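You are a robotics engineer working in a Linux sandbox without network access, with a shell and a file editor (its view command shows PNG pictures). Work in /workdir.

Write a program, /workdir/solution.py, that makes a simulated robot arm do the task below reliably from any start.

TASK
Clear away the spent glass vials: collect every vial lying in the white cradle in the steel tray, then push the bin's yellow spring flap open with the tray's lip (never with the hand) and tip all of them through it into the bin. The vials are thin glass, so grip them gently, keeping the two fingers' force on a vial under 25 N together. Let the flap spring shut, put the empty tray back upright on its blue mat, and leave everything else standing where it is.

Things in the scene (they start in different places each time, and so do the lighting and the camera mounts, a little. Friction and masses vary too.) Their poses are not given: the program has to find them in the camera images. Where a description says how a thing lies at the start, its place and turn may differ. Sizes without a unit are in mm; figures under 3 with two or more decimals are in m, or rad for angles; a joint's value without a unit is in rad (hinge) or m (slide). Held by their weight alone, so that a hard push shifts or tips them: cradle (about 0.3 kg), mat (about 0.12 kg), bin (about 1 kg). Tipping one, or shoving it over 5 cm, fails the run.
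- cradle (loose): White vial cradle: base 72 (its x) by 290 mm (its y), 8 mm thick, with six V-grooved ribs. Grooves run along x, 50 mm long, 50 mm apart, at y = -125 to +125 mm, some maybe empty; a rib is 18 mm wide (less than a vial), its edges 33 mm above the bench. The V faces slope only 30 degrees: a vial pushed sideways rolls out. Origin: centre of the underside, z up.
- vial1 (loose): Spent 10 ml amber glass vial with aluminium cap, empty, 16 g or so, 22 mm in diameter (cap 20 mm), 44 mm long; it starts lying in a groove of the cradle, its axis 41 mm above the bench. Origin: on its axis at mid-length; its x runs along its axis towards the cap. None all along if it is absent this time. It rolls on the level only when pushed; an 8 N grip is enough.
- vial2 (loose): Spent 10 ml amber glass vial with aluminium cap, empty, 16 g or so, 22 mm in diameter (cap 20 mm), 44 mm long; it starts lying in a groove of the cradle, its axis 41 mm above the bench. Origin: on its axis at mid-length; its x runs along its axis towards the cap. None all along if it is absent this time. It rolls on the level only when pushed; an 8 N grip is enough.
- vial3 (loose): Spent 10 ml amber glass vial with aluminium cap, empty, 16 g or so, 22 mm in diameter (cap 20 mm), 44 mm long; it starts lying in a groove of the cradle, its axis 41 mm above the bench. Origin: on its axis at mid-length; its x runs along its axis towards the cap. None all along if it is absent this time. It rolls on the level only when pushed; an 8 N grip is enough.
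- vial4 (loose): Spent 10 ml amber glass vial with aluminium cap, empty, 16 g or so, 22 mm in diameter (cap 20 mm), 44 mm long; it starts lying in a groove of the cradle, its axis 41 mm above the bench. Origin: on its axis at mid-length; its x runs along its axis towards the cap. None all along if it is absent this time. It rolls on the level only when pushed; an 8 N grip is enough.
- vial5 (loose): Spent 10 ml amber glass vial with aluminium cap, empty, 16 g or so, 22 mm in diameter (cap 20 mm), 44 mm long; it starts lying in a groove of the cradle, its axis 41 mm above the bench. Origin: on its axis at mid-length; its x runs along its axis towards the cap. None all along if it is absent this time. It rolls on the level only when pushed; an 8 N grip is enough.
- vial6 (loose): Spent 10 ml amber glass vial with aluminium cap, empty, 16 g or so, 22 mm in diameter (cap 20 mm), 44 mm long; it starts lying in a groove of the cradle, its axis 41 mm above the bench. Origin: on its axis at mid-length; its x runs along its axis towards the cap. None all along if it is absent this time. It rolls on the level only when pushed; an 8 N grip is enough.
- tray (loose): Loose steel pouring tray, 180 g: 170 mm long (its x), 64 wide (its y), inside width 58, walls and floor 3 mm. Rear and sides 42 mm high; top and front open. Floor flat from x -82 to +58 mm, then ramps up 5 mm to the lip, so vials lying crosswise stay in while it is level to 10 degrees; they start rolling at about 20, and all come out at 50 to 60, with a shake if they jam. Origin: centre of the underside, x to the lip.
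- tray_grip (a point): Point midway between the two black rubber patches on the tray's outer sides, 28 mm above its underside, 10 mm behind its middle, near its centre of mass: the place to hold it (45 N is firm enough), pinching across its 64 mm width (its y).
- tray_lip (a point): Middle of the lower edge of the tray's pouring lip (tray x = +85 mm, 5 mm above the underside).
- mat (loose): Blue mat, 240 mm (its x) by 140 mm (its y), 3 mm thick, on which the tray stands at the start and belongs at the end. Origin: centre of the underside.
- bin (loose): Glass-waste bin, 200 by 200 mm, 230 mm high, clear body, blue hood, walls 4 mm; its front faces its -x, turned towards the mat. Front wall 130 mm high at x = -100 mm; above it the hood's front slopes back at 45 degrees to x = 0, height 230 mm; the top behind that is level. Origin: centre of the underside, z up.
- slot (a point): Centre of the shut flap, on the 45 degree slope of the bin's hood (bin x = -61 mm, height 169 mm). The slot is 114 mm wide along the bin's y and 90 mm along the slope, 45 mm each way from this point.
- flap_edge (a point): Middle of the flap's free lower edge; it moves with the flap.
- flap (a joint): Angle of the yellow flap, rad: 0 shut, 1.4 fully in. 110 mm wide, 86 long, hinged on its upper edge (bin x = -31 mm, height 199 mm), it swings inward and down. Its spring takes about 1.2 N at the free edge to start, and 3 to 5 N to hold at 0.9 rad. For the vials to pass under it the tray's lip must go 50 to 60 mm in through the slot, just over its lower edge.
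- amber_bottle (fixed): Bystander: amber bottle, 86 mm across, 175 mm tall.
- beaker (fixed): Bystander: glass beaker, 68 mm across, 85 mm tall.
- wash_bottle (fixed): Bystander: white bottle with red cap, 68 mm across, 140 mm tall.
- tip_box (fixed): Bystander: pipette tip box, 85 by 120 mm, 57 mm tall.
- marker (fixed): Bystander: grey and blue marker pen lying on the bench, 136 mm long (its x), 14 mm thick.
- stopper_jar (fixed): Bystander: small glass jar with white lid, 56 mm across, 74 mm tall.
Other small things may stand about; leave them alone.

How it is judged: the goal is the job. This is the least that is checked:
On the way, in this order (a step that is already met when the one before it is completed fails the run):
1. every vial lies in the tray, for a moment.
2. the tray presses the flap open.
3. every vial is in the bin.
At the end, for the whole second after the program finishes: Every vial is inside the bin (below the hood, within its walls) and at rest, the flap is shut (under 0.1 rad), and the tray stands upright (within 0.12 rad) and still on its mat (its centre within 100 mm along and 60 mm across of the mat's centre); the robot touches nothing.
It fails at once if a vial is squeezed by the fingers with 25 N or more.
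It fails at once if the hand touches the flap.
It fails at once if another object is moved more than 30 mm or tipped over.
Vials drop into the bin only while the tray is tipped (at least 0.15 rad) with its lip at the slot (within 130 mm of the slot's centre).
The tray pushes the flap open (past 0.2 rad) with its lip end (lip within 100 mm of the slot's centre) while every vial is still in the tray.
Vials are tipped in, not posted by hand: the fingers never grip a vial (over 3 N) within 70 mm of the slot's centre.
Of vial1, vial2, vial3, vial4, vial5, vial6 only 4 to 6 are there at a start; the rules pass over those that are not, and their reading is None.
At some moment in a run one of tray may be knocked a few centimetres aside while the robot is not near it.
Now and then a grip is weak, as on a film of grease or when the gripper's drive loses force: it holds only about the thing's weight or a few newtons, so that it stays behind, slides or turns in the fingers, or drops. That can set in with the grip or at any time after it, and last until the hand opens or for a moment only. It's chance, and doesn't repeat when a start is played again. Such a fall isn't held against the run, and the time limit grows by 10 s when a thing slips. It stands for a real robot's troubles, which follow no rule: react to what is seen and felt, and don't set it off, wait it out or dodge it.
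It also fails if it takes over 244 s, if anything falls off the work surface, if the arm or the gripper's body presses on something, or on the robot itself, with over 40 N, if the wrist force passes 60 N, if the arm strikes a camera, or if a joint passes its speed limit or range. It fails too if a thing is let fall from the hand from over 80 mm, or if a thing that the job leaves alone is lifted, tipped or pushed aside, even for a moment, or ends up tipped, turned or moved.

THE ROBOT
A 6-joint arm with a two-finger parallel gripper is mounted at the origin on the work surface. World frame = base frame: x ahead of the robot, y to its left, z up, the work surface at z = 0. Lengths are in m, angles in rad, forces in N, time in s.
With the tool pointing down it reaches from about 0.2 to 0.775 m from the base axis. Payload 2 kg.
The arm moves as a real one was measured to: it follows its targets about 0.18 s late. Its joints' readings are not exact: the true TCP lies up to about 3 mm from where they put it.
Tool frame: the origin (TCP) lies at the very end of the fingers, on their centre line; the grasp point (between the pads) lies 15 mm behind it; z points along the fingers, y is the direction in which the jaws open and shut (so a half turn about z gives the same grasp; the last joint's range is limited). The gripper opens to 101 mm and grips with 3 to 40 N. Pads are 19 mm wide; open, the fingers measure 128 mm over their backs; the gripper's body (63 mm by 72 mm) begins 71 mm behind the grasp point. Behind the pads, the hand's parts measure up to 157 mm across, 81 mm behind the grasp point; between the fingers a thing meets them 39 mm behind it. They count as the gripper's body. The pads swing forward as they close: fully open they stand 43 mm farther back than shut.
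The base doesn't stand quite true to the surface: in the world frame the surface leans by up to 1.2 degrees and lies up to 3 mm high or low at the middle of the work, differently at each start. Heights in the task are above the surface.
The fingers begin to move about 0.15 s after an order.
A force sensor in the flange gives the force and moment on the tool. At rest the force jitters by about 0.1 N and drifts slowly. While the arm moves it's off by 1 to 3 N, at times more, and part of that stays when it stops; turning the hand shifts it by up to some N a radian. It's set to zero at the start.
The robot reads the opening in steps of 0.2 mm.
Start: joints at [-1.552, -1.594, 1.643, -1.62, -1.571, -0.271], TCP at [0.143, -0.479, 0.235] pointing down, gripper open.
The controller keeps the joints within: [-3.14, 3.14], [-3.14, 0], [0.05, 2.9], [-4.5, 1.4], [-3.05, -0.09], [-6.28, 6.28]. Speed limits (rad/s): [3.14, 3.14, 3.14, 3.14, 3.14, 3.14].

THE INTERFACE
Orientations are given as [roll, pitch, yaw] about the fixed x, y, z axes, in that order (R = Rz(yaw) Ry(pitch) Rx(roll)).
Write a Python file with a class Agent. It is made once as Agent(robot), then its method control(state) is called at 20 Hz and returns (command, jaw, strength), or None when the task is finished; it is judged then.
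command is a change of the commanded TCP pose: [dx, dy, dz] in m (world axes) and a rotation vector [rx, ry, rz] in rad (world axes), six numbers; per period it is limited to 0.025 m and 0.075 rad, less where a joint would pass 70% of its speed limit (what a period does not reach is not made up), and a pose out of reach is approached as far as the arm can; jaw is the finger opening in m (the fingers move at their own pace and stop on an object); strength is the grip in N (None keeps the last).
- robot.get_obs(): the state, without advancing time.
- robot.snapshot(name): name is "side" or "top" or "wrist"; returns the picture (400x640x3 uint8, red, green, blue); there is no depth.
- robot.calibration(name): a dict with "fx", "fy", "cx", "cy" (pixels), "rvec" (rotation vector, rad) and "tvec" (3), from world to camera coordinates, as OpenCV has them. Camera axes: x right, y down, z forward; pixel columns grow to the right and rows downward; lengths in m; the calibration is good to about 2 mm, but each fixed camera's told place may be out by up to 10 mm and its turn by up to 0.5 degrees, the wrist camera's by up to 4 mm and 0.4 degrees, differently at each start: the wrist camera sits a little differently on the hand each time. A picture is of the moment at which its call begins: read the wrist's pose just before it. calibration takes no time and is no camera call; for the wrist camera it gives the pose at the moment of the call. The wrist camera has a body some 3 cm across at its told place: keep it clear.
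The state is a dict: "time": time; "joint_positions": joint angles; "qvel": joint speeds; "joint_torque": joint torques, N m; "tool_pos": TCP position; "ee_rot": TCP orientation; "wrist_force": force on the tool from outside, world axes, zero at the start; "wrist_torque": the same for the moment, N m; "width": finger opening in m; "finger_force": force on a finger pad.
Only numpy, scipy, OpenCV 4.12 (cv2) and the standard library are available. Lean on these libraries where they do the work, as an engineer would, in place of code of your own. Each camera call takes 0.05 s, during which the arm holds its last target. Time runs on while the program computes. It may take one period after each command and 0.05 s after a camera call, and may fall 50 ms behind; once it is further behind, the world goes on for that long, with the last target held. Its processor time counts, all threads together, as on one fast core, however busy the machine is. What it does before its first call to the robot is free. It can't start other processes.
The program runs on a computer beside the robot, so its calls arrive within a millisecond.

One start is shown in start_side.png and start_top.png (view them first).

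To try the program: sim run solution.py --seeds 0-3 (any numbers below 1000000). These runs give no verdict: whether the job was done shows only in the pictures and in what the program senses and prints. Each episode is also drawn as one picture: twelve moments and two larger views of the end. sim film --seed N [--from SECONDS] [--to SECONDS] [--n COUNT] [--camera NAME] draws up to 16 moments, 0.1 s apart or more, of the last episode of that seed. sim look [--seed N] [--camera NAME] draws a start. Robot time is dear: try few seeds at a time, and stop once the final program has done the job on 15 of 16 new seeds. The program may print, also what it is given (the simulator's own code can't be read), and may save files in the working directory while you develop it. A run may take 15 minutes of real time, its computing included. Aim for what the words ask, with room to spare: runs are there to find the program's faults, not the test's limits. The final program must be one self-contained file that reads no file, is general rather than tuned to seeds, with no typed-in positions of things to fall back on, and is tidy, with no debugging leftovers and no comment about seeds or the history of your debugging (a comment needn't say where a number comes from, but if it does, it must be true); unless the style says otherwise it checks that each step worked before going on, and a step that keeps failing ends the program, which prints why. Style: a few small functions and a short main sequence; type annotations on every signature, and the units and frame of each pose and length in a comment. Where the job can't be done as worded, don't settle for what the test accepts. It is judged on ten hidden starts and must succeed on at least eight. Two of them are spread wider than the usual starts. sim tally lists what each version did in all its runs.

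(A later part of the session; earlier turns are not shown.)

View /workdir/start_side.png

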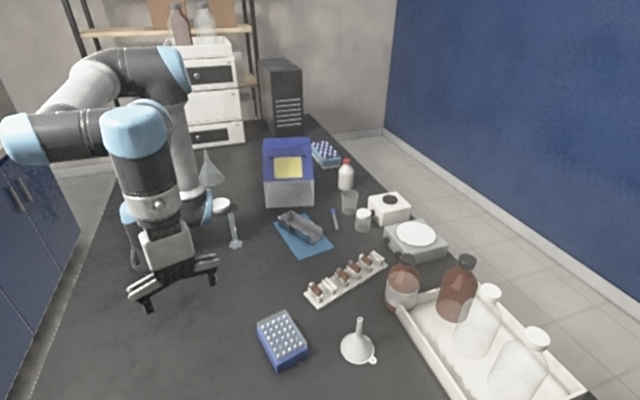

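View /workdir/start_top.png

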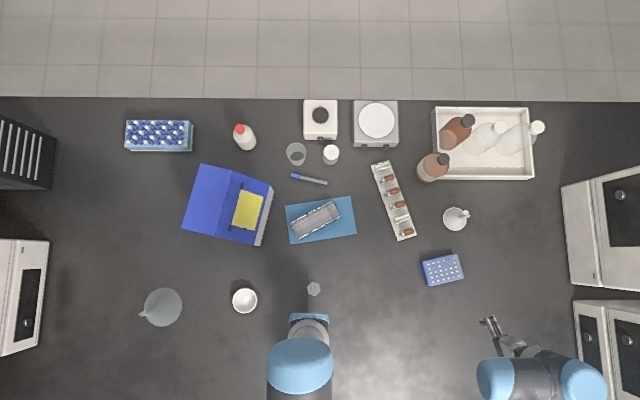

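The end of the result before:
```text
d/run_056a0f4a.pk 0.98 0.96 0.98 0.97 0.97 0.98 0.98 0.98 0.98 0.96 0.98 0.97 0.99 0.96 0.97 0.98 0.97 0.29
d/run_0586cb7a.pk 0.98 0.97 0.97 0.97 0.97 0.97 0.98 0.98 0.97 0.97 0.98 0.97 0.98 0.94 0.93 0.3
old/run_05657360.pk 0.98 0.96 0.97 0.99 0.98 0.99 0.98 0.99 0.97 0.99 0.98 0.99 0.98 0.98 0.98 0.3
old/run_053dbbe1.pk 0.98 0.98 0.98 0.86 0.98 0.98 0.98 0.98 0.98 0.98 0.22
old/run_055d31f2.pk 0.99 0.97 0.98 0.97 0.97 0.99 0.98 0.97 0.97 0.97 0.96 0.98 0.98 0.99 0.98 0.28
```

```bash
cd /workdir; wc solution.py; sed -n 1,470p solution.py
```

```bash
cd /workdir; sed -n '471,$p' solution.py
```

```text
  997  6875 52251 solution.py
"""Collect the spent vials in the tray and tip them through the flap of the glass bin.

Units are m, rad, N and s. A pose is a 4x4 matrix that takes a thing's own frame (as the task
describes it) to the world frame, unless a comment names another. The hand frame is the tool frame
turned half round its x: origin at the TCP, z back along the fingers, x towards the wrist camera.
"""
from collections import deque
from dataclasses import dataclass
from itertools import product
from typing import Any, Callable, Generator, Iterable, Sequence

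import cv2
import numpy as np
from scipy.cluster.vq import kmeans2
from scipy.optimize import least_squares
from scipy.spatial.transform import Rotation

Array = np.ndarray
Steps = Generator[Array, None, Any]  # yields one command per control period

# Sizes of the things, m, each in its own frame.
VIAL_RADIUS, VIAL_LENGTH = 0.011, 0.044
AMBER_AREA, AMBER_OFFSET = 7.4e-4, 0.004  # the glass from above, m^2; its middle to the vial's
GROOVES, GROOVE_Z = np.linspace(-0.125, 0.125, 6), 0.041  # y and z of a cradled vial's axis
CRADLE_HALF, CRADLE_TOP = (0.036, 0.145), 0.008  # the base
MAT_HALF, MAT_TOP = (0.120, 0.070), 0.003
TRAY_REAR, TRAY_RAMP, TRAY_LIP = -0.082, 0.058, 0.085  # x of the floor's ends and of the lip
TRAY_FLOOR, TRAY_RIM = 0.003, 0.042  # z
TRAY_HALF, TRAY_WIDTH, TRAY_GRIP = (0.085, 0.032), 0.064, (-0.010, 0.0, 0.028)
BIN_HALF, SLOT, SILL = (0.1, 0.1), (-0.061, 0.0, 0.169), (-0.0928, 0.0, 0.1372)  # sill: slot's lower edge

# The hand, m.
FINGER, PAD_BACK = 0.0135, 0.015  # a finger's thickness; fingertip to the middle of its pad
IDLE_JAW = 0.036  # an opening at which the hand is slim
LEAN = 0.63  # rad; the hand leans back on the tray by this much, to clear the bin's hood when it tips
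BITE = 0.006  # how far the fingertips reach below a vial's axis
VIAL_GRIP, TRAY_HOLD = 7.0, 40.0  # strengths that press each pad on with about 8 and 45 N
CARRY_Z, OVER_BIN_Z = 0.155, 0.26  # TCP heights for passing over the small things, and over everything
HAND_ROOM, LEAN_ROOM = 0.14, 0.178  # what the upright and the leaning hand need between their work and the bin
REACH = 0.72  # from the base axis, with the hand high up
STEEP = 62  # degrees by which the tray is tipped
BUMP = 12.0  # N; a rise in force that the flap cannot cause
PERIOD = 0.05  # s
CLEAR_ROWS = 190  # the wrist picture's rows above this one are free of the hand


class Failure(Exception):
    """The job cannot go on."""


class Slip(Exception):
    """The held thing has moved in the fingers or left them."""


# ---------------------------------------------------------------- geometry

def pose(x: float = 0, y: float = 0, z: float = 0, yaw: float = 0, pitch: float = 0, roll: float = 0) -> Array:
    """Pose from a position (m) and angles (rad); a positive pitch dips the x axis."""
    matrix = np.eye(4)
    matrix[:3, :3] = Rotation.from_euler("ZYX", [yaw, pitch, roll]).as_matrix()
    matrix[:3, 3] = x, y, z
    return matrix


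def coords(matrix: Array) -> Array:
    """x, y, z (m), yaw, pitch, roll (rad) of a pose."""
    return np.r_[matrix[:3, 3], Rotation.from_matrix(matrix[:3, :3]).as_euler("ZYX")]


def carry(matrix: Array, points: Any) -> Array:
    """Points (..., 3), m, from a pose's own frame to its parent frame."""
    return np.asarray(points) @ matrix[:3, :3].T + matrix[:3, 3]


def local(matrix: Array, points: Any) -> Array:
    """Points (..., 3), m, from a pose's parent frame to its own frame."""
    return carry(np.linalg.inv(matrix), points)


def facing(matrix: Array, yaw: float) -> Array:
    """The pose, or the pose turned half round its z, whichever heads nearer to a world yaw."""
    return matrix if np.cos(coords(matrix)[3] - yaw) >= 0 else matrix @ pose(yaw=np.pi)


def swing(opening: float) -> float:
    """How far (m) the fingertips stand behind the TCP at an opening (m): 55 mm links, 43 mm when open."""
    return 0.055 * (0.998 - np.sqrt(1 - (0.058 + opening / 0.11) ** 2))


# ---------------------------------------------------------------- vision

@dataclass
class View:
    """A picture, its camera matrix (pixels), the hand's pose then and the camera's pose on the hand."""
    image: Array
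    matrix: Array
    hand: Array
    mount: Array

    def project(self, points: Array) -> Array:
        """World points (..., 3), m, to pixels (..., 2)."""
        rays = local(self.hand @ self.mount, points) @ self.matrix.T
        return rays[..., :2] / rays[..., 2:]

    def plan(self, frame: Array, half: Sequence[float], step: float) -> Array:
        """The picture laid onto a frame's xy plane, +-half (m) in x (columns) and y (rows), step m a pixel."""
        grid = np.array([[step, 0, -half[0]], [0, step, -half[1]], [0, 0, 0], [0, 0, 1]])
        warp = self.matrix @ (np.linalg.inv(self.hand @ self.mount) @ frame @ grid)[:3]
        size = [round(2 * h / step) + 1 for h in half]
        return cv2.warpPerspective(self.image, warp, size, flags=cv2.INTER_LINEAR | cv2.WARP_INVERSE_MAP)


class Outline:
    """Points along a thing's straight edges (m, own frame), and the mix of red, green and blue in which
    it outshines its surroundings. An edge is (start, end, direction towards the bright side)."""

    def __init__(self, edges: Iterable[tuple], colour: Sequence[float], spacing: float = 0.006) -> None:
        rows = []
        for start, end, inward in edges:
            run = np.subtract(end, start)
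            count = max(2, round(np.linalg.norm(run) / spacing))
            rows += [(start + run * (i + 0.5) / count, run / np.linalg.norm(run), inward) for i in range(count)]
        self.points, self.along, self.inward = np.array(rows, float).transpose(1, 0, 2)
        self.colour = np.float32(colour)

    def normals(self, view: View, at: Array) -> tuple[Array, Array]:
        """Pixels of the points with the thing at a pose, and unit normals there towards the bright side."""
        pixels, ahead, inside = (view.project(carry(at, self.points + 0.001 * d)) for d in (0, self.along, self.inward))
        normals = (ahead - pixels)[:, ::-1] * (1, -1)
        normals *= np.sign(np.sum(normals * (inside - pixels), 1))[:, None]
        return pixels, normals / (np.linalg.norm(normals, axis=1)[:, None] + 1e-9)


def rectangle(frame: Array, half_x: float, half_y: float) -> list[tuple]:
    """The four edges of a rectangle about the origin of a frame's xy plane (m)."""
    corners = carry(frame, np.array([(1, 1, 0), (-1, 1, 0), (-1, -1, 0), (1, -1, 0)]) * (half_x, half_y, 0))
    return [(a, b, c - b) for a, b, c in zip(corners, np.roll(corners, -1, 0), np.roll(corners, -2, 0))]


def lip_edges() -> list[tuple]:
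    """The tray's lip and the ends of the side walls that stand over it."""
    return [((TRAY_LIP, -0.029, 0.008), (TRAY_LIP, 0.029, 0.008), (-1, 0, 0)),
            *(((TRAY_LIP, y, 0.012), (TRAY_LIP, y, TRAY_RIM), (-1, np.sign(y), 0)) for y in (-0.029, 0.029))]


def rim_edge(x0: float, y0: float, x1: float, y1: float, inward: Sequence[float]) -> tuple:
    """An edge of the tray's rim between two points (m, tray frame)."""
    return (x0, y0, TRAY_RIM), (x1, y1, TRAY_RIM), (*inward, 0)


FLAP_FACE = pose(-0.0614, 0, 0.1686, pitch=-np.pi / 4) @ pose(z=0.0015)  # the shut flap's face, bin frame
CRADLE = Outline(rectangle(pose(z=CRADLE_TOP), *CRADLE_HALF), (0.3, 0.4, 0.3))
MAT = Outline(rectangle(pose(z=MAT_TOP), *MAT_HALF), (-1.5, 0, 1.5))
FLAP = Outline(rectangle(FLAP_FACE, 0.043, 0.055), (0.5, 0.2, -0.7))
TRAY = Outline([*lip_edges(), rim_edge(-0.085, -0.032, -0.085, 0.032, (1, 0)),
                rim_edge(TRAY_REAR, -0.026, TRAY_REAR, 0.026, (-1, 0)),
                *(rim_edge(-0.085, y, TRAY_LIP, y, (0, -y)) for y in (-0.032, 0.032))], (1.4, 0, -0.4))
TRAY_FRONT = Outline([*lip_edges(), *(rim_edge(TRAY_LIP, y - 0.001, TRAY_LIP, y + 0.001, (-1, 0)) for y in (-0.0305, 0.0305) * 3),
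                      *(rim_edge(-0.005, y, TRAY_LIP, y, (0, -y)) for y in (-0.032, -0.029, 0.029, 0.032))], (1, 1, 1), 0.008)


def sample(image: Array, pixels: Array) -> Array:
    """Values of an image at pixels (rows, columns, 2); zero outside it."""
    return cv2.remap(image, pixels.astype(np.float32), None, cv2.INTER_LINEAR)


def find_rectangle(view: View, is_thing: Callable[[Array], Array], size: Sequence[float], z: float, name: str) -> Array:
    """Rough pose (up to a half turn) of a level rectangle (size, height z: m) within the arm's reach;
    is_thing tells its colour from an HSV picture."""
    step, half, frame = 0.005, (0.4, 0.8), pose(0.4, 0, z)
    mask = is_thing(cv2.cvtColor(view.plan(frame, half, step), cv2.COLOR_RGB2HSV)).astype(np.float32)
    rows, columns = np.indices(mask.shape) * step
    reach = np.hypot(columns, rows - half[1])
    radius = round(np.hypot(*size) / 2 / step) + 4
    y, x = np.mgrid[-radius:radius + 1, -radius:radius + 1] * step
    found = []
    for yaw in np.arange(0, np.pi, np.pi / 36):
        outside = np.maximum(abs(x * np.cos(yaw) + y * np.sin(yaw)) - size[0] / 2,
                             abs(y * np.cos(yaw) - x * np.sin(yaw)) - size[1] / 2)
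        inner, outer = (outside <= 0) & (outside > -0.03), (outside > 0) & (outside < 0.015)
        score = cv2.filter2D(mask, -1, np.float32(inner / inner.sum() - outer / outer.sum()))
        _, best, _, (column, row) = cv2.minMaxLoc(score, np.uint8((reach > 0.25) & (reach < 0.8)))
        found.append((best, column * step, row * step - half[1], yaw))
    best, x, y, yaw = max(found)
    if best < 0.3:
        raise Failure(f"the top camera does not show the {name}")
    return pose(x, y, 0, yaw)


def best_pose(view: View, outline: Outline, turns: Iterable[Array], shifts: Array,
              evidence: Callable[[Array, Array], Array]) -> tuple[Array, float]:
    """Of the poses in turns, each moved by each of shifts (n, 3; m, world), the one whose outline has the most
    evidence(pixels, normals) of an edge, and its mean evidence."""
    found = []
    for at in turns:
        pixels = view.project(carry(at, outline.points) + shifts[:, None])
        score = evidence(pixels, np.float32(outline.normals(view, at)[1])).mean(1)
        found.append((pose(*shifts[score.argmax()]) @ at, score.max()))
    return max(found, key=lambda pair: pair[1])


def search(view: View, outline: Outline, guess: Array, reach: float, turn: float) -> Array:
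    """Rough pose of a standing thing within reach (m) and turn (rad) of a guess."""
    shade = cv2.GaussianBlur(view.image[:CLEAR_ROWS] @ outline.colour, (0, 0), 2.5)
    slope = np.dstack(np.gradient(shade)[::-1])
    steps = np.arange(-reach, reach + 1e-6, min(0.005, reach / 10))
    turns = [guess @ pose(yaw=yaw) for yaw in np.arange(-turn, turn + 1e-6, 0.05)]

    def evidence(pixels: Array, normals: Array) -> Array:
        return np.tanh(np.einsum("spk,pk->sp", sample(slope, pixels), normals).clip(0) / 6)

    return best_pose(view, outline, turns, np.array(list(product(steps, steps, [0]))), evidence)[0]


def track_tray(view: View, hold: Array) -> tuple[Array, bool]:
    """The held tray's pose in the hand frame, given the last one, and whether it shows there. What lies behind it
    may be brighter or darker, so edges of either sign count. The last pose stands unless another fits clearly better."""
    dy, dx = np.gradient(cv2.GaussianBlur(view.image[:CLEAR_ROWS + 50].astype(np.float32), (0, 0), 0.9), axis=(0, 1))
    steepest = cv2.dilate((dx * dx + dy * dy).mean(2), np.ones((3, 3))) + 2
    field = np.dstack([(dx * dx - dy * dy).mean(2) / steepest, 2 * (dx * dy).mean(2) / steepest])
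    pads = view.hand @ pose(z=PAD_BACK + swing(TRAY_WIDTH))

    def evidence(pixels: Array, normals: Array) -> Array:
        nx, ny = normals.T
        return np.einsum("spk,kp->sp", sample(field, pixels), np.array([nx * nx - ny * ny, 2 * nx * ny])).clip(0) ** 2

    def best(start: Array, pitches: Sequence[float], *shifts: Sequence[float]) -> tuple[Array, float]:
        turns = [pads @ pose(pitch=pitch) @ np.linalg.inv(pads) @ start for pitch in pitches]
        return best_pose(view, TRAY_FRONT, turns, np.array(list(product(*shifts))) @ view.hand[:3, :3].T, evidence)

    def refine(start: Array) -> tuple[Array, float]:
        return best(start, np.linspace(-0.03, 0.03, 5), *(np.linspace(-mm, mm, 9) / 1000 for mm in (3, 2, 4)))

    same, score = best(view.hand @ hold, [0], [-0.0005, 0, 0.0005], np.linspace(-0.002, 0.002, 9), [-0.001, 0, 0.001])
    found = view.hand @ pose(y=local(view.hand, same[:3, 3])[1] - hold[1, 3]) @ hold
    near, near_score = refine(found)
    if near_score > max(score + 0.05, 0.42):
        found, score = near, near_score
    if near_score < 0.4:
        rough = [best(found, [pitch], np.arange(-0.035, 0.035, 0.001), [0], np.arange(-0.03, 0.015, 0.002))
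                 for pitch in np.linspace(-0.8, 0.8, 41)]
        far, far_score = max((refine(refine(at)[0]) for at, _ in sorted(rough, key=lambda pair: pair[1])[-4:]), key=lambda pair: pair[1])
        if far_score > max(near_score + 0.1, 0.37):
            found, score = far, far_score
    return np.linalg.inv(view.hand) @ found, max(score, near_score) > 0.26


def match(view: View, outline: Outline, at: Array, reach: float) -> tuple[Array, Array, Array]:
    """For each outline point the picture's steepest edge within reach (pixels), its normal, and if it is clear."""
    pixels, normals = outline.normals(view, at)
    offsets = np.arange(-reach - 1, reach + 1.01, 0.25)
    shade = cv2.GaussianBlur(view.image @ outline.colour, (0, 0), 0.8)
    profile = sample(shade, pixels[:, None] + offsets[:, None] * normals[:, None])
    rise = profile[:, 8:] - profile[:, :-8]
    peak = np.maximum(rise - 0.7 * rise.max(1, keepdims=True), 0) + 1e-9
    edges = pixels + (peak @ offsets[4:-4] / peak.sum(1))[:, None] * normals
    in_view = np.all((pixels > reach + 2) & (pixels < (view.image.shape[1] - reach - 2, CLEAR_ROWS)), 1)
    return edges, normals, in_view & (rise.max(1) > 10)


def fit(sightings: Callable[[Array], list[tuple[View, Outline, Array]]], spread: Sequence[float],
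        reaches: Sequence[int] = (7, 4, 2)) -> tuple[Array, float]:
    """Adjust parameters (zero at first, expected within spread) until the outlines that sightings places with
    them lie on the pictures' edges. Also returns the share of outline points that then do."""
    def misses(values: Array) -> Array:
        return np.concatenate([np.sum((view.project(carry(at, outline.points)) - edges) * normals, 1)[clear]
                               for (view, outline, at), (edges, normals, clear) in zip(sightings(values), matches)])

    values = np.zeros(len(spread))
    for reach in reaches:
        matches = [match(*sighting, reach) for sighting in sightings(values)]
        values = least_squares(lambda v: np.r_[misses(v), v / spread], values, loss="soft_l1",
                               x_scale=spread, max_nfev=8, ftol=1e-3).x
    return values, np.sum(abs(misses(values)) < 1.5) / sum(len(clear) for _, _, clear in matches)


def amber(view: View, frame: Array, half: Sequence[float]) -> Array:
    """Mask of amber glass on a frame's xy plane, +-half (m), at 1 mm a pixel."""
    red, green, blue = cv2.split(cv2.GaussianBlur(view.image[:CLEAR_ROWS].astype(np.float32), (0, 0), 0.7))
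    warmth = (2 * red - green - blue) / (red + green + blue + 15)
    warmth -= np.median(warmth[::4, ::4].clip(-0.03, 0.06))  # the tint of the light
    glass = (warmth > 0.065) & (green - blue < 0.75 * (red - green) + 2)  # not the flap's yellow
    mask = View(np.uint8(glass) * 255, view.matrix, view.hand, view.mount).plan(frame, half, 0.001)
    mask = cv2.morphologyEx(np.uint8(mask > 127), cv2.MORPH_CLOSE, np.ones((3, 3)))
    contours, _ = cv2.findContours(mask, cv2.RETR_EXTERNAL, cv2.CHAIN_APPROX_SIMPLE)
    cv2.drawContours(mask, contours, -1, 1, cv2.FILLED)
    return cv2.morphologyEx(mask, cv2.MORPH_OPEN, cv2.getStructuringElement(cv2.MORPH_ELLIPSE, (5, 5)))


def find_glass(view: View, frame: Array, half: Sequence[float]) -> list[Array]:
    """Poses (up to a half turn) of vial-sized patches of amber, taken to lie on a frame's xy plane within
    +-half (m). A patch the size of a few vials is split."""
    mask = amber(view, frame, half)
    count, labels, stats, _ = cv2.connectedComponentsWithStats(mask)
    thickness = 0.002 * cv2.distanceTransform(mask, cv2.DIST_L2, 3)
    found = []
    for label in range(1, count):
        size = stats[label, cv2.CC_STAT_AREA] * 1e-6 / AMBER_AREA
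        if 0.35 < size < 4.5 and thickness[labels == label].max() > 0.014:
            spots = np.argwhere(labels == label)[:, ::-1] * 0.001 - half
            middles, part = kmeans2(spots, int(max(size + 0.3, 1)), minit="++", seed=0)
            for index, middle in enumerate(middles):
                x, y = np.linalg.eigh(np.cov(spots[part == index].T))[1][:, 1]
                found.append(frame @ pose(*middle, 0, np.arctan2(y, x)))
    return found


def whole_vial(view: View, glass: Array) -> Array:
    """Pose of the vial whose glass lies at a pose: the cap is at the end that stands out from the ground."""
    patch = view.plan(glass, (0.035, 0.02), 0.001).astype(np.float32)
    ground = np.median(np.vstack([patch[0], patch[-1], patch[:, 0], patch[:, -1]]), 0)
    behind, ahead = (np.linalg.norm(patch[14:27, column:column + 5] - ground, axis=2).mean() for column in (11, 55))
    return glass @ pose(AMBER_OFFSET if ahead > behind else -AMBER_OFFSET)


def cradled_vials(view: View, cradle: Array) -> list[Array]:
    """Poses (up to a half turn) of the vials that lie properly in the cradle's grooves."""
    mask = amber(view, cradle @ pose(z=GROOVE_Z), (0.04, 0.15))
    vials = []
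    for groove in GROOVES:
        row = round((groove + 0.15) * 1000)
        strip = mask[row - 8:row + 9]
        glass = np.flatnonzero(strip.mean(0) > 0.3) * 0.001 - 0.04
        if len(glass) > 27 and min(strip[:6].sum(), strip[-6:].sum()) > 50:
            x = glass.mean()
            vials.append(cradle @ pose(x - np.clip(x, -AMBER_OFFSET, AMBER_OFFSET), groove, GROOVE_Z))
    return vials


def clutter(view: View, grasp: Array, width: float) -> float:
    """Share of the ground under the open fingers that shows edges; grasp is the hand's pose, width (m) the vial's."""
    shade = cv2.GaussianBlur(view.plan(grasp, (0.014, width / 2 + 0.028), 0.001).astype(np.float32), (0, 0), 1.2)
    slope = np.hypot(*np.gradient(shade, axis=(0, 1))).max(2)
    return float(np.mean(np.vstack([slope[:23], slope[-23:]]) > 4))


@dataclass
class Load:
    """What lies in the tray: the number of vials, the length (m) they cover, and how far forward (tray x, m)."""
    count: int
    length: float
    front: float


def tray_load(view: View, tray: Array) -> Load:
    """Measure the vials in the tray."""
    mask = amber(view, tray @ pose(z=TRAY_FLOOR + VIAL_RADIUS), (0.095, 0.03))
    covered = np.flatnonzero(mask.sum(0) > 8) * 0.001 - 0.095
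    return Load(round(mask.sum() * 1e-6 / AMBER_AREA), len(covered) * 0.001, covered.max(initial=TRAY_REAR))


# ---------------------------------------------------------------- the arm

class Arm:
    """Smooth moves of the hand, the fingers, and the cameras."""

    def __init__(self, robot: Any) -> None:
        self.robot, self.state = robot, robot.get_obs()
        self.target = self.hand()  # the commanded pose
        self.jaw, self.strength = IDLE_JAW, VIAL_GRIP
        self.held = 0.0  # width (m) of the thing in the fingers
        self.hold = self.gripped = np.eye(4)  # the held tray in the hand frame: now, and as it was gripped
        self.least_force, self.weak = 0.0, 0  # pad force (N) asked of the grip, and periods spent under it
        self.mount = np.linalg.inv(self.target) @ self.camera("wrist")[1]  # camera in the hand frame

    def hand(self) -> Array:
        """The hand's measured pose."""
        roll, pitch, yaw = self.state["ee_rot"]
        return pose(*self.state["tool_pos"], yaw, pitch, roll - np.pi)

    def force(self) -> Array:
        """Force on the hand, N, world axes."""
        return np.array(self.state["wrist_force"])

    def camera(self, name: str) -> tuple[Array, Array]:
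        """A camera's matrix (pixels) and its told pose."""
        told = self.robot.calibration(name)
        inverse = pose(*np.ravel(told["tvec"]))
        inverse[:3, :3] = Rotation.from_rotvec(np.ravel(told["rvec"])).as_matrix()
        return np.array([[told["fx"], 0, told["cx"]], [0, told["fy"], told["cy"]], [0, 0, 1]]), np.linalg.inv(inverse)

    def view(self, name: str = "wrist") -> View:
        """Take a picture."""
        self.state = self.robot.get_obs()
        matrix, told = self.camera(name)
        hand, mount = (self.hand(), self.mount) if name == "wrist" else (np.eye(4), told)
        return View(self.robot.snapshot(name), matrix, hand, mount)

    def step(self, target: Array) -> Steps:
        """One period towards a nearby pose."""
        turn = Rotation.from_matrix(target[:3, :3] @ self.target[:3, :3].T).as_rotvec()
        shift, self.target = target[:3, 3] - self.target[:3, 3], target
        yield np.r_[shift, turn]
        if self.state["width"] < self.held - 0.008:
            self.held = 0.0
            raise Slip("it left the fingers")
        self.weak = self.weak + 1 if self.state["finger_force"] < self.least_force else 0
        if self.weak == 5:
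            raise Slip("the grip has lost its force")

    def wait(self, seconds: float) -> Steps:
        """Hold still."""
        for _ in range(round(seconds / PERIOD)):
            yield from self.step(self.target)

    def move(self, *goals: Array, speed: float = 0.3, turn: float = 1.1, settle: float = 0.3,
             limit: float = np.inf) -> Steps:
        """Move through poses without stopping, at up to speed (m/s) and turn (rad/s), then settle (s).
        A rise in force of over limit (N) within half a second raises Slip."""
        knots = np.array([coords(p) for p in (self.target, *goals)])
        legs = np.diff(knots, axis=0)
        times = np.maximum(np.linalg.norm(legs[:, :3], axis=1) / speed, np.linalg.norm(legs[:, 3:], axis=1) / turn)
        times = np.r_[0, np.cumsum(times + 1e-6)]
        pace = np.convolve(np.ones(int(times[-1] / PERIOD) + 1), np.ones(6))
        forces = deque([self.force()], 10)
        for time in np.cumsum(pace) / pace.sum() * times[-1]:
            yield from self.step(pose(*(np.interp(time, times, column) for column in knots.T)))
            forces.append(self.force())
            if np.linalg.norm(forces[-1] - forces[0]) > limit:
                yield from self.step(self.hand())
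                raise Slip("the hand felt a bump")
        if settle:
            yield from self.arrive(settle)

    def arrive(self, settle: float) -> Steps:
        """Wait settle (s), and make up for any motion that the controller's speed limit has cut off."""
        goal = self.target
        for attempt in range(4):
            yield from self.wait(settle)
            error = coords(np.linalg.inv(goal) @ self.hand())
            if np.linalg.norm(error[:3]) < 0.003 and np.linalg.norm(error[3:]) < 0.015:
                return
            if attempt:
                self.target = self.hand()
                yield from self.move(goal, speed=0.05, turn=0.4, settle=0)
        raise Failure(f"the arm cannot reach {goal[:3, 3].round(3)}")

    def rise(self, z: float, speed: float = 0.3) -> Steps:
        """Go straight up to a TCP height (m), if lower."""
        if z > self.target[2, 3] + 0.001:
            yield from self.move(pose(z=z - self.target[2, 3]) @ self.target, speed=speed, settle=0)

    def travel(self, goal: Array, z: float, speed: float = 0.3, settle: float = 0.3) -> Steps:
        """Go to a pose, moving sideways only at a TCP height of z (m) or more."""
        above = [pose(z=z - p[2, 3]) @ p for p in (self.target, goal) if p[2, 3] < z]
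        yield from self.move(*above, goal, speed=speed, settle=settle)

    def lower(self, distance: float, speed: float, limit: float) -> Steps:
        """Go down by a distance (m) at a speed (m/s). On feeling limit (N) stop pressing and return True."""
        start, rest = self.target, self.force()[2]
        for depth in np.r_[np.arange(0, distance, speed * PERIOD)[1:], [distance] * 6]:
            yield from self.step(pose(z=-depth) @ start)
            if self.force()[2] - rest > limit:
                yield from self.step(pose(z=self.hand()[2, 3] - start[2, 3]) @ start)
                return True
        return False

    def fingers(self, jaw: float, strength: float | None = None) -> Steps:
        """Order an opening (m) and a grip (N), and wait until the fingers stand still."""
        self.held, self.jaw, self.strength = 0.0, jaw, strength or self.strength
        yield from self.wait(0.25)
        for _ in range(20):
            before = self.state["width"]
            yield from self.wait(2 * PERIOD)
            if abs(self.state["width"] - before) < 0.0005:
                return

    def grip(self, width: float, strength: float) -> Steps:
        """Close on a thing of a width (m) with a strength (N); raises Slip if it is not there."""
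        yield from self.fingers(max(width - 0.02, 0.0), strength)
```

```text
        if abs(self.state["width"] - width) > min(0.005, 0.6 * width):
            raise Slip(f"the fingers closed to {self.state['width'] * 1000:.0f} mm")
        self.held = width

    def viewpoint(self, point: Array, yaw: float, height: float, aside: float = 0.0) -> Array:
        """Hand pose that puts the camera height (m) over a world point and aside (m) along the hand's x,
        as far as the arm reaches, with the point in the middle of the picture's clear rows."""
        camera = pose(*point, yaw) @ pose(aside, 0, height, pitch=np.arctan2(aside, height) - 0.1)
        hand = camera @ pose(*-self.mount[:3, 3])
        hand[:2, 3] *= min(1, REACH / np.linalg.norm(hand[:2, 3]))
        return hand

    def look(self, point: Array, yaw: float, height: float, aside: float = 0.0, z: float = CARRY_Z) -> Steps:
        """Travel at z (m) or higher to a viewpoint and return the view from there."""
        yield from self.travel(self.viewpoint(point, yaw, height, aside), z)
        return self.view()


# ---------------------------------------------------------------- finding things

@dataclass
class Scene:
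    """World poses of the things, the tray's load when last seen, and how many vials there are."""
    cradle: Array
    mat: Array
    bin: Array
    tray: Array
    load: Load
    vials: int = 0


def heading(at: Array) -> float:
    """World yaw of a pose, rad."""
    return coords(at)[3]


def distance(points: Array, at: Array, half: Sequence[float]) -> Array:
    """Level distance (m) of world points from a rectangle of +-half (m) about a pose; zero inside it."""
    return np.linalg.norm(np.maximum(abs(local(at, points)[..., :2]) - half, 0), axis=-1)


def bin_distance(scene: Scene, at: Array) -> float:
    """Level distance (m) of a pose from the bin's walls."""
    return float(distance(at[:3, 3], scene.bin, BIN_HALF))


def relief(scene: Scene, points: Array, vials: Sequence[Array] = ()) -> Array:
    """World height (m) of the highest known thing, or the bench, at each of some world points (n, 3)."""
    boxes = [(scene.mat, (np.inf, np.inf), 0), (scene.mat, MAT_HALF, MAT_TOP), (scene.cradle, CRADLE_HALF, CRADLE_TOP),
             *((scene.cradle @ pose(y=y), (0.025, 0.009), 0.033) for y in GROOVES),
             (scene.tray, TRAY_HALF, TRAY_RIM), (scene.bin, BIN_HALF, 0.23),
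             *((vial, (VIAL_LENGTH / 2, VIAL_RADIUS), VIAL_RADIUS) for vial in vials)]
    return np.max([np.where(distance(points, at, half) > 0, -np.inf, points[:, 2] - local(at, points)[:, 2] + top)
                   for at, half, top in boxes], axis=0)


def rough_poses(top: View) -> tuple[Array, Array, Array]:
    """Cradle, mat and bin from the top camera, each with its x towards the bin's side."""
    cradle = find_rectangle(top, lambda p: np.where(p[..., 1] < 50, p[..., 2] > 140, p[..., 0] < 20),
                            (0.076, 0.29), 0.015, "cradle")
    mat = find_rectangle(top, lambda p: cv2.inRange(p, (94, 55, 60), (108, 255, 255)) > 0, (0.24, 0.14), MAT_TOP, "mat")
    flap = find_rectangle(top, lambda p: cv2.inRange(p, (14, 70, 100), (40, 255, 255)) > 0, (0.07, 0.11), SLOT[2], "flap")
    x, y = flap[:2, 3] - mat[:2, 3]
    flap = facing(flap, np.arctan2(y, x))
    return facing(cradle, heading(flap)), facing(mat, heading(flap)), flap @ pose(-SLOT[0])


def survey(arm: Arm) -> Steps:
    """See cradle, bin and mat from several sides, and fit their poses together with the bench's lean and
    the wrist camera's true place. Returns the scene."""
    things = list(rough_poses(arm.view("top")))
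    outlines, middles = (CRADLE, MAT, FLAP), ((0, 0, 0.02), (0, 0, 0), SLOT)
    views = []
    for index, turn, height, aside, z in ((0, np.pi, 0.36, 0.06, 0.2), (0, 0, 0.36, 0.06, 0.2), (0, 0, 0.33, 0, 0),
                                          (2, 0, 0.27, 0, OVER_BIN_Z), (2, 0, 0.24, -0.13, 0.24),
                                          (1, -np.pi / 2, 0.38, 0.05, 0.22), (1, -np.pi / 2, 0.33, -0.05, 0)):
        view = yield from arm.look(carry(things[index], middles[index]), heading(things[index]) + turn, height, aside, z)
        things[index] = search(view, outlines[index], things[index], 0.035, 0.25)
        views.append((view, index))

    def model(values: Array) -> tuple[Array, list[Array]]:
        bench = pose(0.5, 0, values[6], 0, values[7], values[8]) @ pose(-0.5)
        return (pose(*arm.mount[:3, 3]) @ pose(*values[:6]) @ pose(*-arm.mount[:3, 3]) @ arm.mount,
                [bench @ thing @ pose(x, y, 0, yaw) for thing, (x, y, yaw) in zip(things, values[9:].reshape(3, 3))])

    def sightings(values: Array) -> list[tuple[View, Outline, Array]]:
        mount, poses = model(values)
        return [(View(view.image, view.matrix, view.hand, mount), outlines[i], poses[i]) for view, i in views]

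    spread = [0.001] * 3 + [0.001] * 3 + [0.001, 0.004, 0.004] + [0.02, 0.02, 0.1] * 3
    values, share = fit(sightings, spread, (14, 8, 4, 2))
    if share < 0.6:
        raise Failure("the wrist camera's pictures do not agree with cradle, mat and bin")
    arm.mount, (cradle, mat, bin_) = model(values)
    return Scene(cradle, mat, bin_, mat @ pose(z=MAT_TOP), Load(0, 0, TRAY_REAR))


def fit_standing(view: View, outline: Outline, guess: Array, reach: float, turn: float) -> tuple[Array, float]:
    """Pose of a standing thing within reach (m) and turn (rad) of a guess, and the share of its outline seen."""
    rough = search(view, outline, guess, reach, turn)
    values, share = fit(lambda v: [(view, outline, rough @ pose(v[0], v[1], 0, v[2]))], (0.02, 0.02, 0.1))
    return rough @ pose(values[0], values[1], 0, values[2]), share


def fit_tray(view: View, guess: Array, reach: float, turn: float) -> tuple[Array, float]:
    """As fit_standing, for the tray, whichever way round it stands."""
    first = fit_standing(view, TRAY, guess, reach, turn)
    again = [fit_standing(view, TRAY, first[0] @ pose(yaw=yaw), 0.03, 0.05) for yaw in (0, np.pi)]
    return max(first, *again, key=lambda pair: pair[1])


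def look_at_tray(arm: Arm, scene: Scene, lost: bool = False) -> Steps:
    """Measure the tray and its load from straight above; lost means that it may have moved far or turned round."""
    for needed in (0.82, 0.82, 0.82, 0.75, 0.68, 0.62):  # share of its outline
        guess = scene.tray
        near_bin = bin_distance(scene, guess) < 0.08
        yaw = heading(facing(guess @ pose(yaw=np.pi / 2), 0))
        view = yield from arm.look(carry(guess, (0, 0, TRAY_RIM)), yaw, 0.39 if near_bin or lost else 0.29,
                                   z=OVER_BIN_Z if near_bin else CARRY_Z)
        tray, share = fit_tray(view, guess, *((0.1, np.pi / 2) if lost else (0.075, 0.5)))
        scene.tray = tray if share > 0.45 else guess
        x, y, _, turn = coords(np.linalg.inv(guess) @ tray)[:4]
        if not lost and share > needed and np.hypot(x, y) < 0.015 and abs(np.sin(turn)) < 0.15:
            scene.load = tray_load(view, tray)
            return
        lost = share <= needed and not lost
    raise Failure("the tray is not to be seen standing upright")


def feel_height(arm: Arm, scene: Scene) -> Steps:
    """Touch the tray's floor and correct all heights, which pictures give only to a few mm."""
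    floor = facing(scene.tray @ pose(z=TRAY_FLOOR, yaw=np.pi / 2), 0)
    arm.jaw = 0.0
    yield from arm.travel(floor @ pose(z=0.010), CARRY_Z, speed=0.2, settle=0.4)
    if not (yield from arm.lower(0.02, 0.008, 3.0)):
        raise Failure("the fingers found no floor in the tray")
    change = pose(z=arm.target[2, 3] - floor[2, 3])
    arm.mount = change @ arm.mount
    scene.cradle, scene.mat, scene.bin, scene.tray = (change @ p for p in (scene.cradle, scene.mat, scene.bin, scene.tray))
    arm.jaw = IDLE_JAW


def look_at_cradle(arm: Arm, scene: Scene) -> Steps:
    """Measure the cradle anew from straight above. Returns the poses of the vials in its grooves."""
    view = yield from arm.look(carry(scene.cradle, (0, 0, 0.02)), heading(scene.cradle), 0.33)
    scene.cradle, share = fit_standing(view, CRADLE, scene.cradle, 0.015, 0.05)
    if share < 0.5:
        raise Failure("the cradle is not where it was")
    return cradled_vials(view, scene.cradle)


def flap_is_shut(arm: Arm, scene: Scene) -> Steps:
    """Look at the flap, and measure the bin anew by it if it is shut. Returns whether it is."""
    view = yield from arm.look(carry(scene.bin, SLOT), heading(scene.bin), 0.26, -0.08, OVER_BIN_Z)
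    bin_, share = fit_standing(view, FLAP, scene.bin, 0.03, 0.15)
    if share > 0.8:
        scene.bin = bin_
    return share > 0.8


def find_stray(arm: Arm, scene: Scene) -> Steps:
    """Sweep the bench from cradle to bin for a vial outside tray and bin. Returns a view from straight
    over the first one and the poses of all the vials there, or None."""
    height, way = 0.43, scene.bin[:3, 3] - scene.cradle[:3, 3]
    yaw = np.arctan2(way[1], way[0])

    def loose_glass(view: View, point: Array, half: Sequence[float]) -> list[Array]:
        found = find_glass(view, pose(*point, yaw), half)
        found = [g for g in found if bin_distance(scene, g) > 0 and distance(g[:3, 3], scene.tray, TRAY_HALF) > 0]
        return sorted(found, key=lambda glass: np.linalg.norm(glass[:3, 3] - point))

    for along in (-0.14, *np.arange(0, np.linalg.norm(way) - 0.03, 0.14)):
        station = scene.cradle[:3, 3] + way * along / np.linalg.norm(way) + (0, 0, MAT_TOP + VIAL_RADIUS)
        view = yield from arm.look(station, yaw, height, max(-along, 0), OVER_BIN_Z)
        for glass in loose_glass(view, station, (0.12, 0.3)):
            if not 0.25 < np.linalg.norm(glass[:2, 3]) < 0.78:
                continue
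            view = yield from arm.look(glass[:3, 3], yaw, height, z=OVER_BIN_Z)
            for glass in loose_glass(view, glass[:3, 3], (0.05, 0.05))[:1]:
                ends = relief(scene, carry(glass, np.outer(np.linspace(-0.02, 0.02, 10), (1, 0, 0)))).reshape(2, 5)
                point = np.r_[glass[:2, 3], min(ends.max(1).mean(), glass[2, 3] + 0.02) + VIAL_RADIUS]
                group = loose_glass(view, point, (0.08, 0.08))
                # Red and amber things that stand tall seem to move when seen from further back.
                oblique = yield from arm.look(point, yaw, height, -0.1, OVER_BIN_Z)
                again = loose_glass(oblique, point, (0.08, 0.08))
                if group and again and np.linalg.norm(again[0][:3, 3] - group[0][:3, 3]) < 0.009:
                    return view, [whole_vial(view, glass) for glass in group]
    return None


# ---------------------------------------------------------------- the tray

def check_hold(arm: Arm) -> None:
    """See where the tray sits in the fingers; raises Slip if that is far from where it was gripped."""
    arm.hold, seen = track_tray(arm.view(), arm.hold)
    ends = [(TRAY_LIP, 0, 0), (0, 0, TRAY_RIM)]
    if not seen or np.linalg.norm(carry(arm.hold, ends) - carry(arm.gripped, ends), axis=1).max() > 0.009:
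        raise Slip("the tray moved in the fingers")


def hand_for(arm: Arm, tray: Array) -> Array:
    """Pose of the hand that gives the held tray a pose, as far as the hand may lean."""
    pads = pose(z=PAD_BACK + swing(TRAY_WIDTH))
    x, y, z, yaw, pitch, roll = coords(tray @ np.linalg.inv(arm.hold) @ pads)
    return pose(x, y, z, yaw, np.clip(pitch, -0.95, 0.55), roll) @ np.linalg.inv(pads)


def take_tray(arm: Arm, scene: Scene) -> Steps:
    """Grip the tray by its rubber patches and see that it comes off the mat."""
    grasp = scene.tray @ pose(*TRAY_GRIP, pitch=-LEAN) @ pose(z=-PAD_BACK - swing(TRAY_WIDTH))
    arm.jaw = TRAY_WIDTH + 0.016
    arm.hold = arm.gripped = np.linalg.inv(grasp) @ scene.tray
    yield from arm.travel(pose(z=0.035) @ grasp, max(arm.target[2, 3], CARRY_Z))
    if (yield from arm.lower(0.035, 0.03, 6.0)):
        raise Slip("the hand landed on something")
    yield from arm.grip(TRAY_WIDTH, TRAY_HOLD)
    arm.least_force = TRAY_HOLD / 3
    yield from arm.move(pose(z=0.015) @ grasp, speed=0.06)
    check_hold(arm)


def in_slot(scene: Scene, tilt: float, depth: float) -> Array:
    """Pose of the tray dipped by tilt (degrees), just over the slot's sill, its lip depth (m) past it."""
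    gap = np.interp(tilt, (40, STEEP), (0.005, 0.002))
    return scene.bin @ pose(*SILL, pitch=np.radians(tilt)) @ pose(depth - TRAY_LIP, 0, gap)


def tipping(arm: Arm, scene: Scene, *tilts: float) -> list[Array]:
    """Hand poses for tilts (degrees) with the lip only just inside the slot. Deeper in, the tray's walls would
    push the flap near its hinge, hard enough to shove the bin."""
    depths = np.interp(tilts, (0, 20, 32, 45, STEEP), (0.035, 0.024, 0.019, 0.016, 0.018))
    return [hand_for(arm, in_slot(scene, tilt, depth)) for tilt, depth in zip(tilts, depths)]


def open_flap(arm: Arm, scene: Scene) -> Steps:
    """Carry the tray to the slot and, still level, push the flap open with its lip."""
    ready = pose(z=0.01) @ in_slot(scene, -3, -0.05)
    for z in (0.07, hand_for(arm, ready)[2, 3]):
        yield from arm.rise(z, speed=0.15)
        check_hold(arm)
    yield from arm.move(hand_for(arm, ready), speed=0.2, turn=0.8)
    check_hold(arm)
    for way in ([(-2, -0.012), (-1, 0.005)], [(0, 0.035)]):
        yield from arm.move(*(hand_for(arm, in_slot(scene, *knot)) for knot in way), speed=0.06, settle=0, limit=BUMP)
        check_hold(arm)


def pour(arm: Arm, scene: Scene) -> Steps:
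    """Tip the tray steeply, slide it in under the flap and shake it; again while vials show in it."""
    for tilts, turn in (((10, 20), 0.2), ((32, 40), 0.45)):  # slowly while the vials roll to the lip
        yield from arm.move(*tipping(arm, scene, *tilts), speed=0.06, turn=turn, settle=0, limit=BUMP)
        check_hold(arm)
    for attempt in range(3):
        deep, less = (hand_for(arm, in_slot(scene, STEEP, depth)) for depth in (0.058, 0.044))
        yield from arm.move(*tipping(arm, scene, 51, STEEP), deep, speed=0.06, turn=0.45, settle=0, limit=BUMP)
        yield from arm.wait(0.5)
        for goal in (less, deep) * (attempt + 1):
            yield from arm.move(goal, speed=0.15, settle=0, limit=BUMP)
        yield from arm.wait(0.3)
        yield from arm.move(*tipping(arm, scene, STEEP, 51, 38), speed=0.08, turn=0.6, settle=0, limit=BUMP)
        yield from arm.wait(0.2)
        check_hold(arm)
        view = arm.view()
        if not tray_load(view, view.hand @ arm.hold).count:
            return


def back_out(arm: Arm, scene: Scene) -> Steps:
    """Level the tray, so that any vial left stays in, and draw it out of the slot, watching how it sits."""
    for _ in range(8):
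        tray = np.linalg.inv(scene.bin) @ arm.target @ arm.hold
        tilt = np.degrees(coords(tray)[4])
        if carry(tray, (TRAY_LIP, 0, 0))[0] < SILL[0] - 0.03 or tray[2, 3] < 0.1:
            return
        if tilt > 3:
            way = tipping(arm, scene, tilt, max(tilt - 10, 0), max(tilt - 21, 0))
        else:
            way = [hand_for(arm, in_slot(scene, -2, -0.05))]
        yield from arm.move(*(pose(z=0.002) @ goal for goal in way), speed=0.08, turn=0.6, settle=0)
        arm.hold, _ = track_tray(arm.view(), arm.hold)


def tray_home(scene: Scene) -> Array:
    """Where the tray belongs: on the middle of its mat, or along it away from a bin that stands close."""
    home = scene.mat @ pose(z=MAT_TOP)
    return home @ pose(-np.clip(LEAN_ROOM + 0.012 - bin_distance(scene, home), 0, 0.03))


def under_hand(arm: Arm, scene: Scene) -> Array:
    """The pose in which the held tray would stand if it went straight down, to the height of the mat."""
    x, y, _, yaw = coords(np.linalg.inv(scene.mat) @ arm.target @ arm.hold)[:4]
    return scene.mat @ pose(x, y, MAT_TOP, yaw)


def put_tray(arm: Arm, scene: Scene, doubt: float) -> Steps:
    """Stand the held tray on its mat, feeling for it over the last doubt (m), and let go."""
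    scene.tray = under_hand(arm, scene)
    height = local(scene.tray, (arm.target @ arm.hold)[:3, 3])[2]
    if height > 0.05:
        scene.tray = facing(tray_home(scene), heading(arm.target))
        yield from arm.travel(hand_for(arm, pose(z=0.05) @ scene.tray), arm.target[2, 3], speed=0.18, settle=0)
        arm.hold, _ = track_tray(arm.view(), arm.hold)
    doubt = np.clip(height, 0, doubt)
    yield from arm.move(hand_for(arm, pose(z=doubt) @ scene.tray), speed=0.08)
    yield from arm.lower(doubt + 0.01, 0.008, 5.0)
    yield from arm.fingers(TRAY_WIDTH + 0.016)


def empty_tray(arm: Arm, scene: Scene) -> Steps:
    """Take the tray, empty it into the bin, stand it on its mat and look at it. After a slip it is put down
    at once, or looked for where it fell."""
    doubt, lost = 0.008, False
    try:
        try:
            yield from take_tray(arm, scene)
            yield from open_flap(arm, scene)
            yield from pour(arm, scene)
        except Slip as reason:
            if not arm.held:
                raise
            print(f"Putting the tray down: {reason}.")
            doubt = 0.02
        finally:
            arm.least_force = 0.0
        yield from back_out(arm, scene)
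        yield from put_tray(arm, scene, doubt)
    except Slip as reason:
        print(f"Lost the tray: {reason}.")
        scene.tray, lost = under_hand(arm, scene), True
        yield from arm.fingers(TRAY_WIDTH + 0.016)
    yield from arm.rise(CARRY_Z, speed=0.15)
    arm.jaw = IDLE_JAW
    yield from look_at_tray(arm, scene, lost)


def is_cramped(scene: Scene, room: float) -> bool:
    """Whether the tray is less than room (m) from the bin, and nearer to it than it need be."""
    return bin_distance(scene, scene.tray) < min(room, bin_distance(scene, tray_home(scene)) - 0.012)


def is_centred(scene: Scene) -> bool:
    """Whether the tray stands well inside its mat, where the open hand has room beside it."""
    lip, middle, rear = local(scene.mat, carry(scene.tray, [(0.085, 0, 0), (0, 0, 0), (-0.085, 0, 0)]))
    return (max(abs(lip[0]), abs(rear[0])) < MAT_HALF[0] + 0.005 and max(abs(lip[1]), abs(rear[1])) < 0.04
            and abs(middle[1]) < 0.018 and not is_cramped(scene, LEAN_ROOM))


def slide_tray(arm: Arm, scene: Scene) -> Steps:
    """Draw the tray home by the top of its nearer side wall, so that the hand stays clear of whatever
    the tray has been knocked against."""
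    home = facing(tray_home(scene), heading(scene.tray))
    side = np.copysign(0.0305, local(scene.tray, home[:3, 3])[1])
    grasp = facing(scene.tray @ pose(TRAY_GRIP[0], side, 0.03), heading(scene.bin) + np.pi)
    hold = np.linalg.inv(scene.tray) @ grasp
    arm.jaw = 0.018
    yield from arm.travel(pose(z=0.022) @ grasp, max(arm.target[2, 3], CARRY_Z))
    if (yield from arm.lower(0.022, 0.03, 5.0)):
        raise Slip("the fingers landed on something")
    yield from arm.grip(0.003, VIAL_GRIP)
    shifted = pose(*home[:3, 3] - scene.tray[:3, 3]) @ grasp
    yield from arm.move(*(pose(z=0.002) @ p for p in (grasp, shifted, home @ hold)), home @ hold,
                        speed=0.05, turn=0.5, settle=0.2, limit=BUMP)
    scene.tray = home


def centre_tray(arm: Arm, scene: Scene) -> Steps:
    """Look at the tray, and slide it back to the middle of its mat if it has strayed."""
    lost = False
    for _ in range(4):
        yield from look_at_tray(arm, scene, lost)
        if is_centred(scene):
            return
        try:
            yield from slide_tray(arm, scene)
        except Slip as reason:
            print(f"Could not slide the tray: {reason}.")
            lost = True
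        yield from arm.fingers(0.014)
    raise Failure("the tray will not go back on its mat")


# ---------------------------------------------------------------- the vials

def pick(arm: Arm, grasp: Array, width: float, blind: bool = False) -> Steps:
    """Take a vial; grasp is the hand's pose with the TCP on the vial's axis, width (m) what the fingers span.
    With blind, unknown things may stand in the way, and the hand feels its way down."""
    arm.jaw, arm.strength = width + 0.014, VIAL_GRIP
    stages = [(0.08, 0.025), (0.014, 0.012)] if blind else [(0.014, 0.022)]  # (height over the axis, speed)
    yield from arm.travel(pose(z=stages[0][0]) @ grasp, max(arm.target[2, 3], CARRY_Z) if blind else CARRY_Z)
    for (top, speed), bottom in zip(stages, [*(height for height, _ in stages[1:]), -BITE - swing(width)]):
        if (yield from arm.lower(top - bottom, speed, 4.5)):
            raise Slip("the fingers landed on something")
    yield from arm.grip(width, VIAL_GRIP)
    yield from arm.rise(grasp[2, 3] + 0.015, speed=0.08)


def lay_in_tray(arm: Arm, scene: Scene) -> Steps:
    """Lay the held vial crosswise ahead of the others, rolling them to the rear with the back of a finger."""
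    lead = FINGER + VIAL_RADIUS + 0.005  # from the row's front to the held vial's axis
    end = np.clip(TRAY_REAR + scene.load.length + lead, -0.025, 0.072)
    start = max(scene.load.front + lead, end)

    def spot(x: float, gap: float) -> Array:
        ramp = np.interp(x, (TRAY_RAMP, TRAY_LIP), (0, 0.005))
        z = TRAY_FLOOR + ramp + gap + VIAL_RADIUS - BITE - swing(2 * VIAL_RADIUS)
        return facing(scene.tray @ pose(x, 0, z, np.pi / 2), 0)

    yield from arm.travel(spot(start, 0.027), CARRY_Z, speed=0.25)
    yield from arm.lower(0.025, 0.03, 4.0)
    if end < start:
        yield from arm.move(arm.target @ np.linalg.inv(spot(start, 0)) @ spot(end, 0), speed=0.05, settle=0.2)
    yield from arm.fingers(0.028)
    yield from arm.rise(arm.target[2, 3] + 0.025, speed=0.1)


def lay_in_groove(arm: Arm, spot: Array, width: float) -> Steps:
    """Put the held vial down in an empty groove; spot and width (m) are like pick's grasp and width."""
    yield from arm.travel(pose(z=0.014) @ spot, CARRY_Z)
    yield from arm.lower(0.0115 + BITE + swing(width), 0.022, 4.0)
    yield from arm.fingers(width + 0.012)


def stray_grasps(scene: Scene, view: View, vials: list[Array]) -> list[tuple[Array, Array, float]]:
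    """Ways to take one of some fallen vials, the clearest first, as (vial's pose, hand's pose, finger span in m):
    across it or end to end, in the middle or somewhat off it."""
    ways = [*((shift, 0, 2 * VIAL_RADIUS) for shift in (0, -0.011, 0.008)),
            *((shift, np.pi / 2, VIAL_LENGTH) for shift in (0, -0.005, 0.005))]
    found = []
    for vial, (shift, turn, width) in product(vials, ways):
        away = heading(scene.bin) + np.pi * (bin_distance(scene, vial) < HAND_ROOM)  # for the camera's sake
        grasp = facing(vial @ pose(yaw=turn) @ pose(shift), away)
        reach = width / 2 + np.array([0.007, 0.014, 0.021])
        tips = carry(grasp, list(product((-0.011, 0, 0.011), (*reach, *-reach), [-BITE])))
        body = carry(grasp, list(product((-0.038, 0.038), (-width / 2 - 0.035, width / 2 + 0.035), [0])))
        others = [other for other in vials if other is not vial]
        if np.all(relief(scene, tips, others) < tips[:, 2]) and distance(body, scene.bin, BIN_HALF).min() > 0:
            found.append((clutter(view, grasp, width) + 6 * abs(shift), vial, grasp, width))
    return [way[1:] for way in sorted(found, key=lambda way: way[0])]


def rescue(arm: Arm, scene: Scene, view: View, vials: list[Array], tried: list[Array]) -> Steps:
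    """Put one of some fallen vials back in the empty cradle, by a grasp that is not among those tried."""
    for vial, grasp, width in stray_grasps(scene, view, vials):
        if not any(abs(grasp - old)[:3, 3].max() < 0.004 and abs(grasp[:3, 0] @ old[:3, 0]) > 0.9 for old in tried):
            tried.append(grasp)
            yield from pick(arm, grasp, width, blind=True)
            spots = [scene.cradle @ pose(0, GROOVES[2], GROOVE_Z, yaw) @ np.linalg.inv(vial) @ grasp for yaw in (0, np.pi)]
            yield from lay_in_groove(arm, min(spots, key=lambda spot: abs(heading(spot) - heading(grasp))), width)
            return
    raise Failure("a fallen vial lies where the fingers cannot get at it")


def transfer(arm: Arm, scene: Scene, vials: list[Array]) -> Steps:
    """Take the cradled vials at these poses to the tray. If the tray is found too near the bin, put the vial back."""
    for vial in vials:
        yield from pick(arm, vial, 2 * VIAL_RADIUS)
        yield from look_at_tray(arm, scene)
        if is_cramped(scene, HAND_ROOM):
            yield from lay_in_groove(arm, vial, 2 * VIAL_RADIUS)
            return
        yield from lay_in_tray(arm, scene)


def collect(arm: Arm, scene: Scene) -> Steps:
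    """Bring all vials outside the bin to the tray: those in the cradle and, unless the tray then holds
    all there were, any on the bench."""
    tried: list[Array] = []
    for _ in range(16):
        if is_cramped(scene, HAND_ROOM):
            yield from centre_tray(arm, scene)
        vials = yield from look_at_cradle(arm, scene)
        scene.vials = max(scene.vials, scene.load.count + len(vials))
        try:
            if vials:
                yield from transfer(arm, scene, vials)
            elif scene.load.count < scene.vials and (strays := (yield from find_stray(arm, scene))):
                yield from rescue(arm, scene, *strays, tried)
            else:
                return
        except Slip as reason:
            print(f"Missed a vial: {reason}.")
        yield from arm.rise(0.1)
        arm.jaw = IDLE_JAW
        if vials:
            yield from look_at_tray(arm, scene)
    raise Failure("the vials keep missing the tray")


# ---------------------------------------------------------------- the job

def job(arm: Arm) -> Steps:
    """The main sequence."""
    scene = yield from survey(arm)
    yield from look_at_tray(arm, scene, lost=True)
    yield from feel_height(arm, scene)
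    yield from collect(arm, scene)
    if not scene.vials:
        raise Failure("no vials are to be seen")
    if scene.load.count < scene.vials:
        print(f"Only {scene.load.count} of {scene.vials} vials show in the tray, and none elsewhere.")
    for _ in range(5):
        done = scene.load.count == 0 and (yield from flap_is_shut(arm, scene))
        yield from centre_tray(arm, scene)
        if done:
            print("The tray is empty on its mat, the flap is shut and no vial is left in sight.")
            return
        yield from empty_tray(arm, scene)
        if scene.load.count != scene.vials:
            yield from collect(arm, scene)
    raise Failure("the tray keeps slipping, the vials stay in it or the flap stays open")


class Agent:
    """Runs the job one control period at a time."""

    def __init__(self, robot: Any) -> None:
        self.arm = Arm(robot)
        self.steps = job(self.arm)

    def control(self, state: dict) -> tuple[Array, float, float] | None:
        self.arm.state = state
        try:
            command = next(self.steps, None)
        except (Failure, Slip) as reason:
            print(f"Stopped: {reason}")
            return None
        return None if command is None else (command, self.arm.jaw, self.arm.strength)
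```

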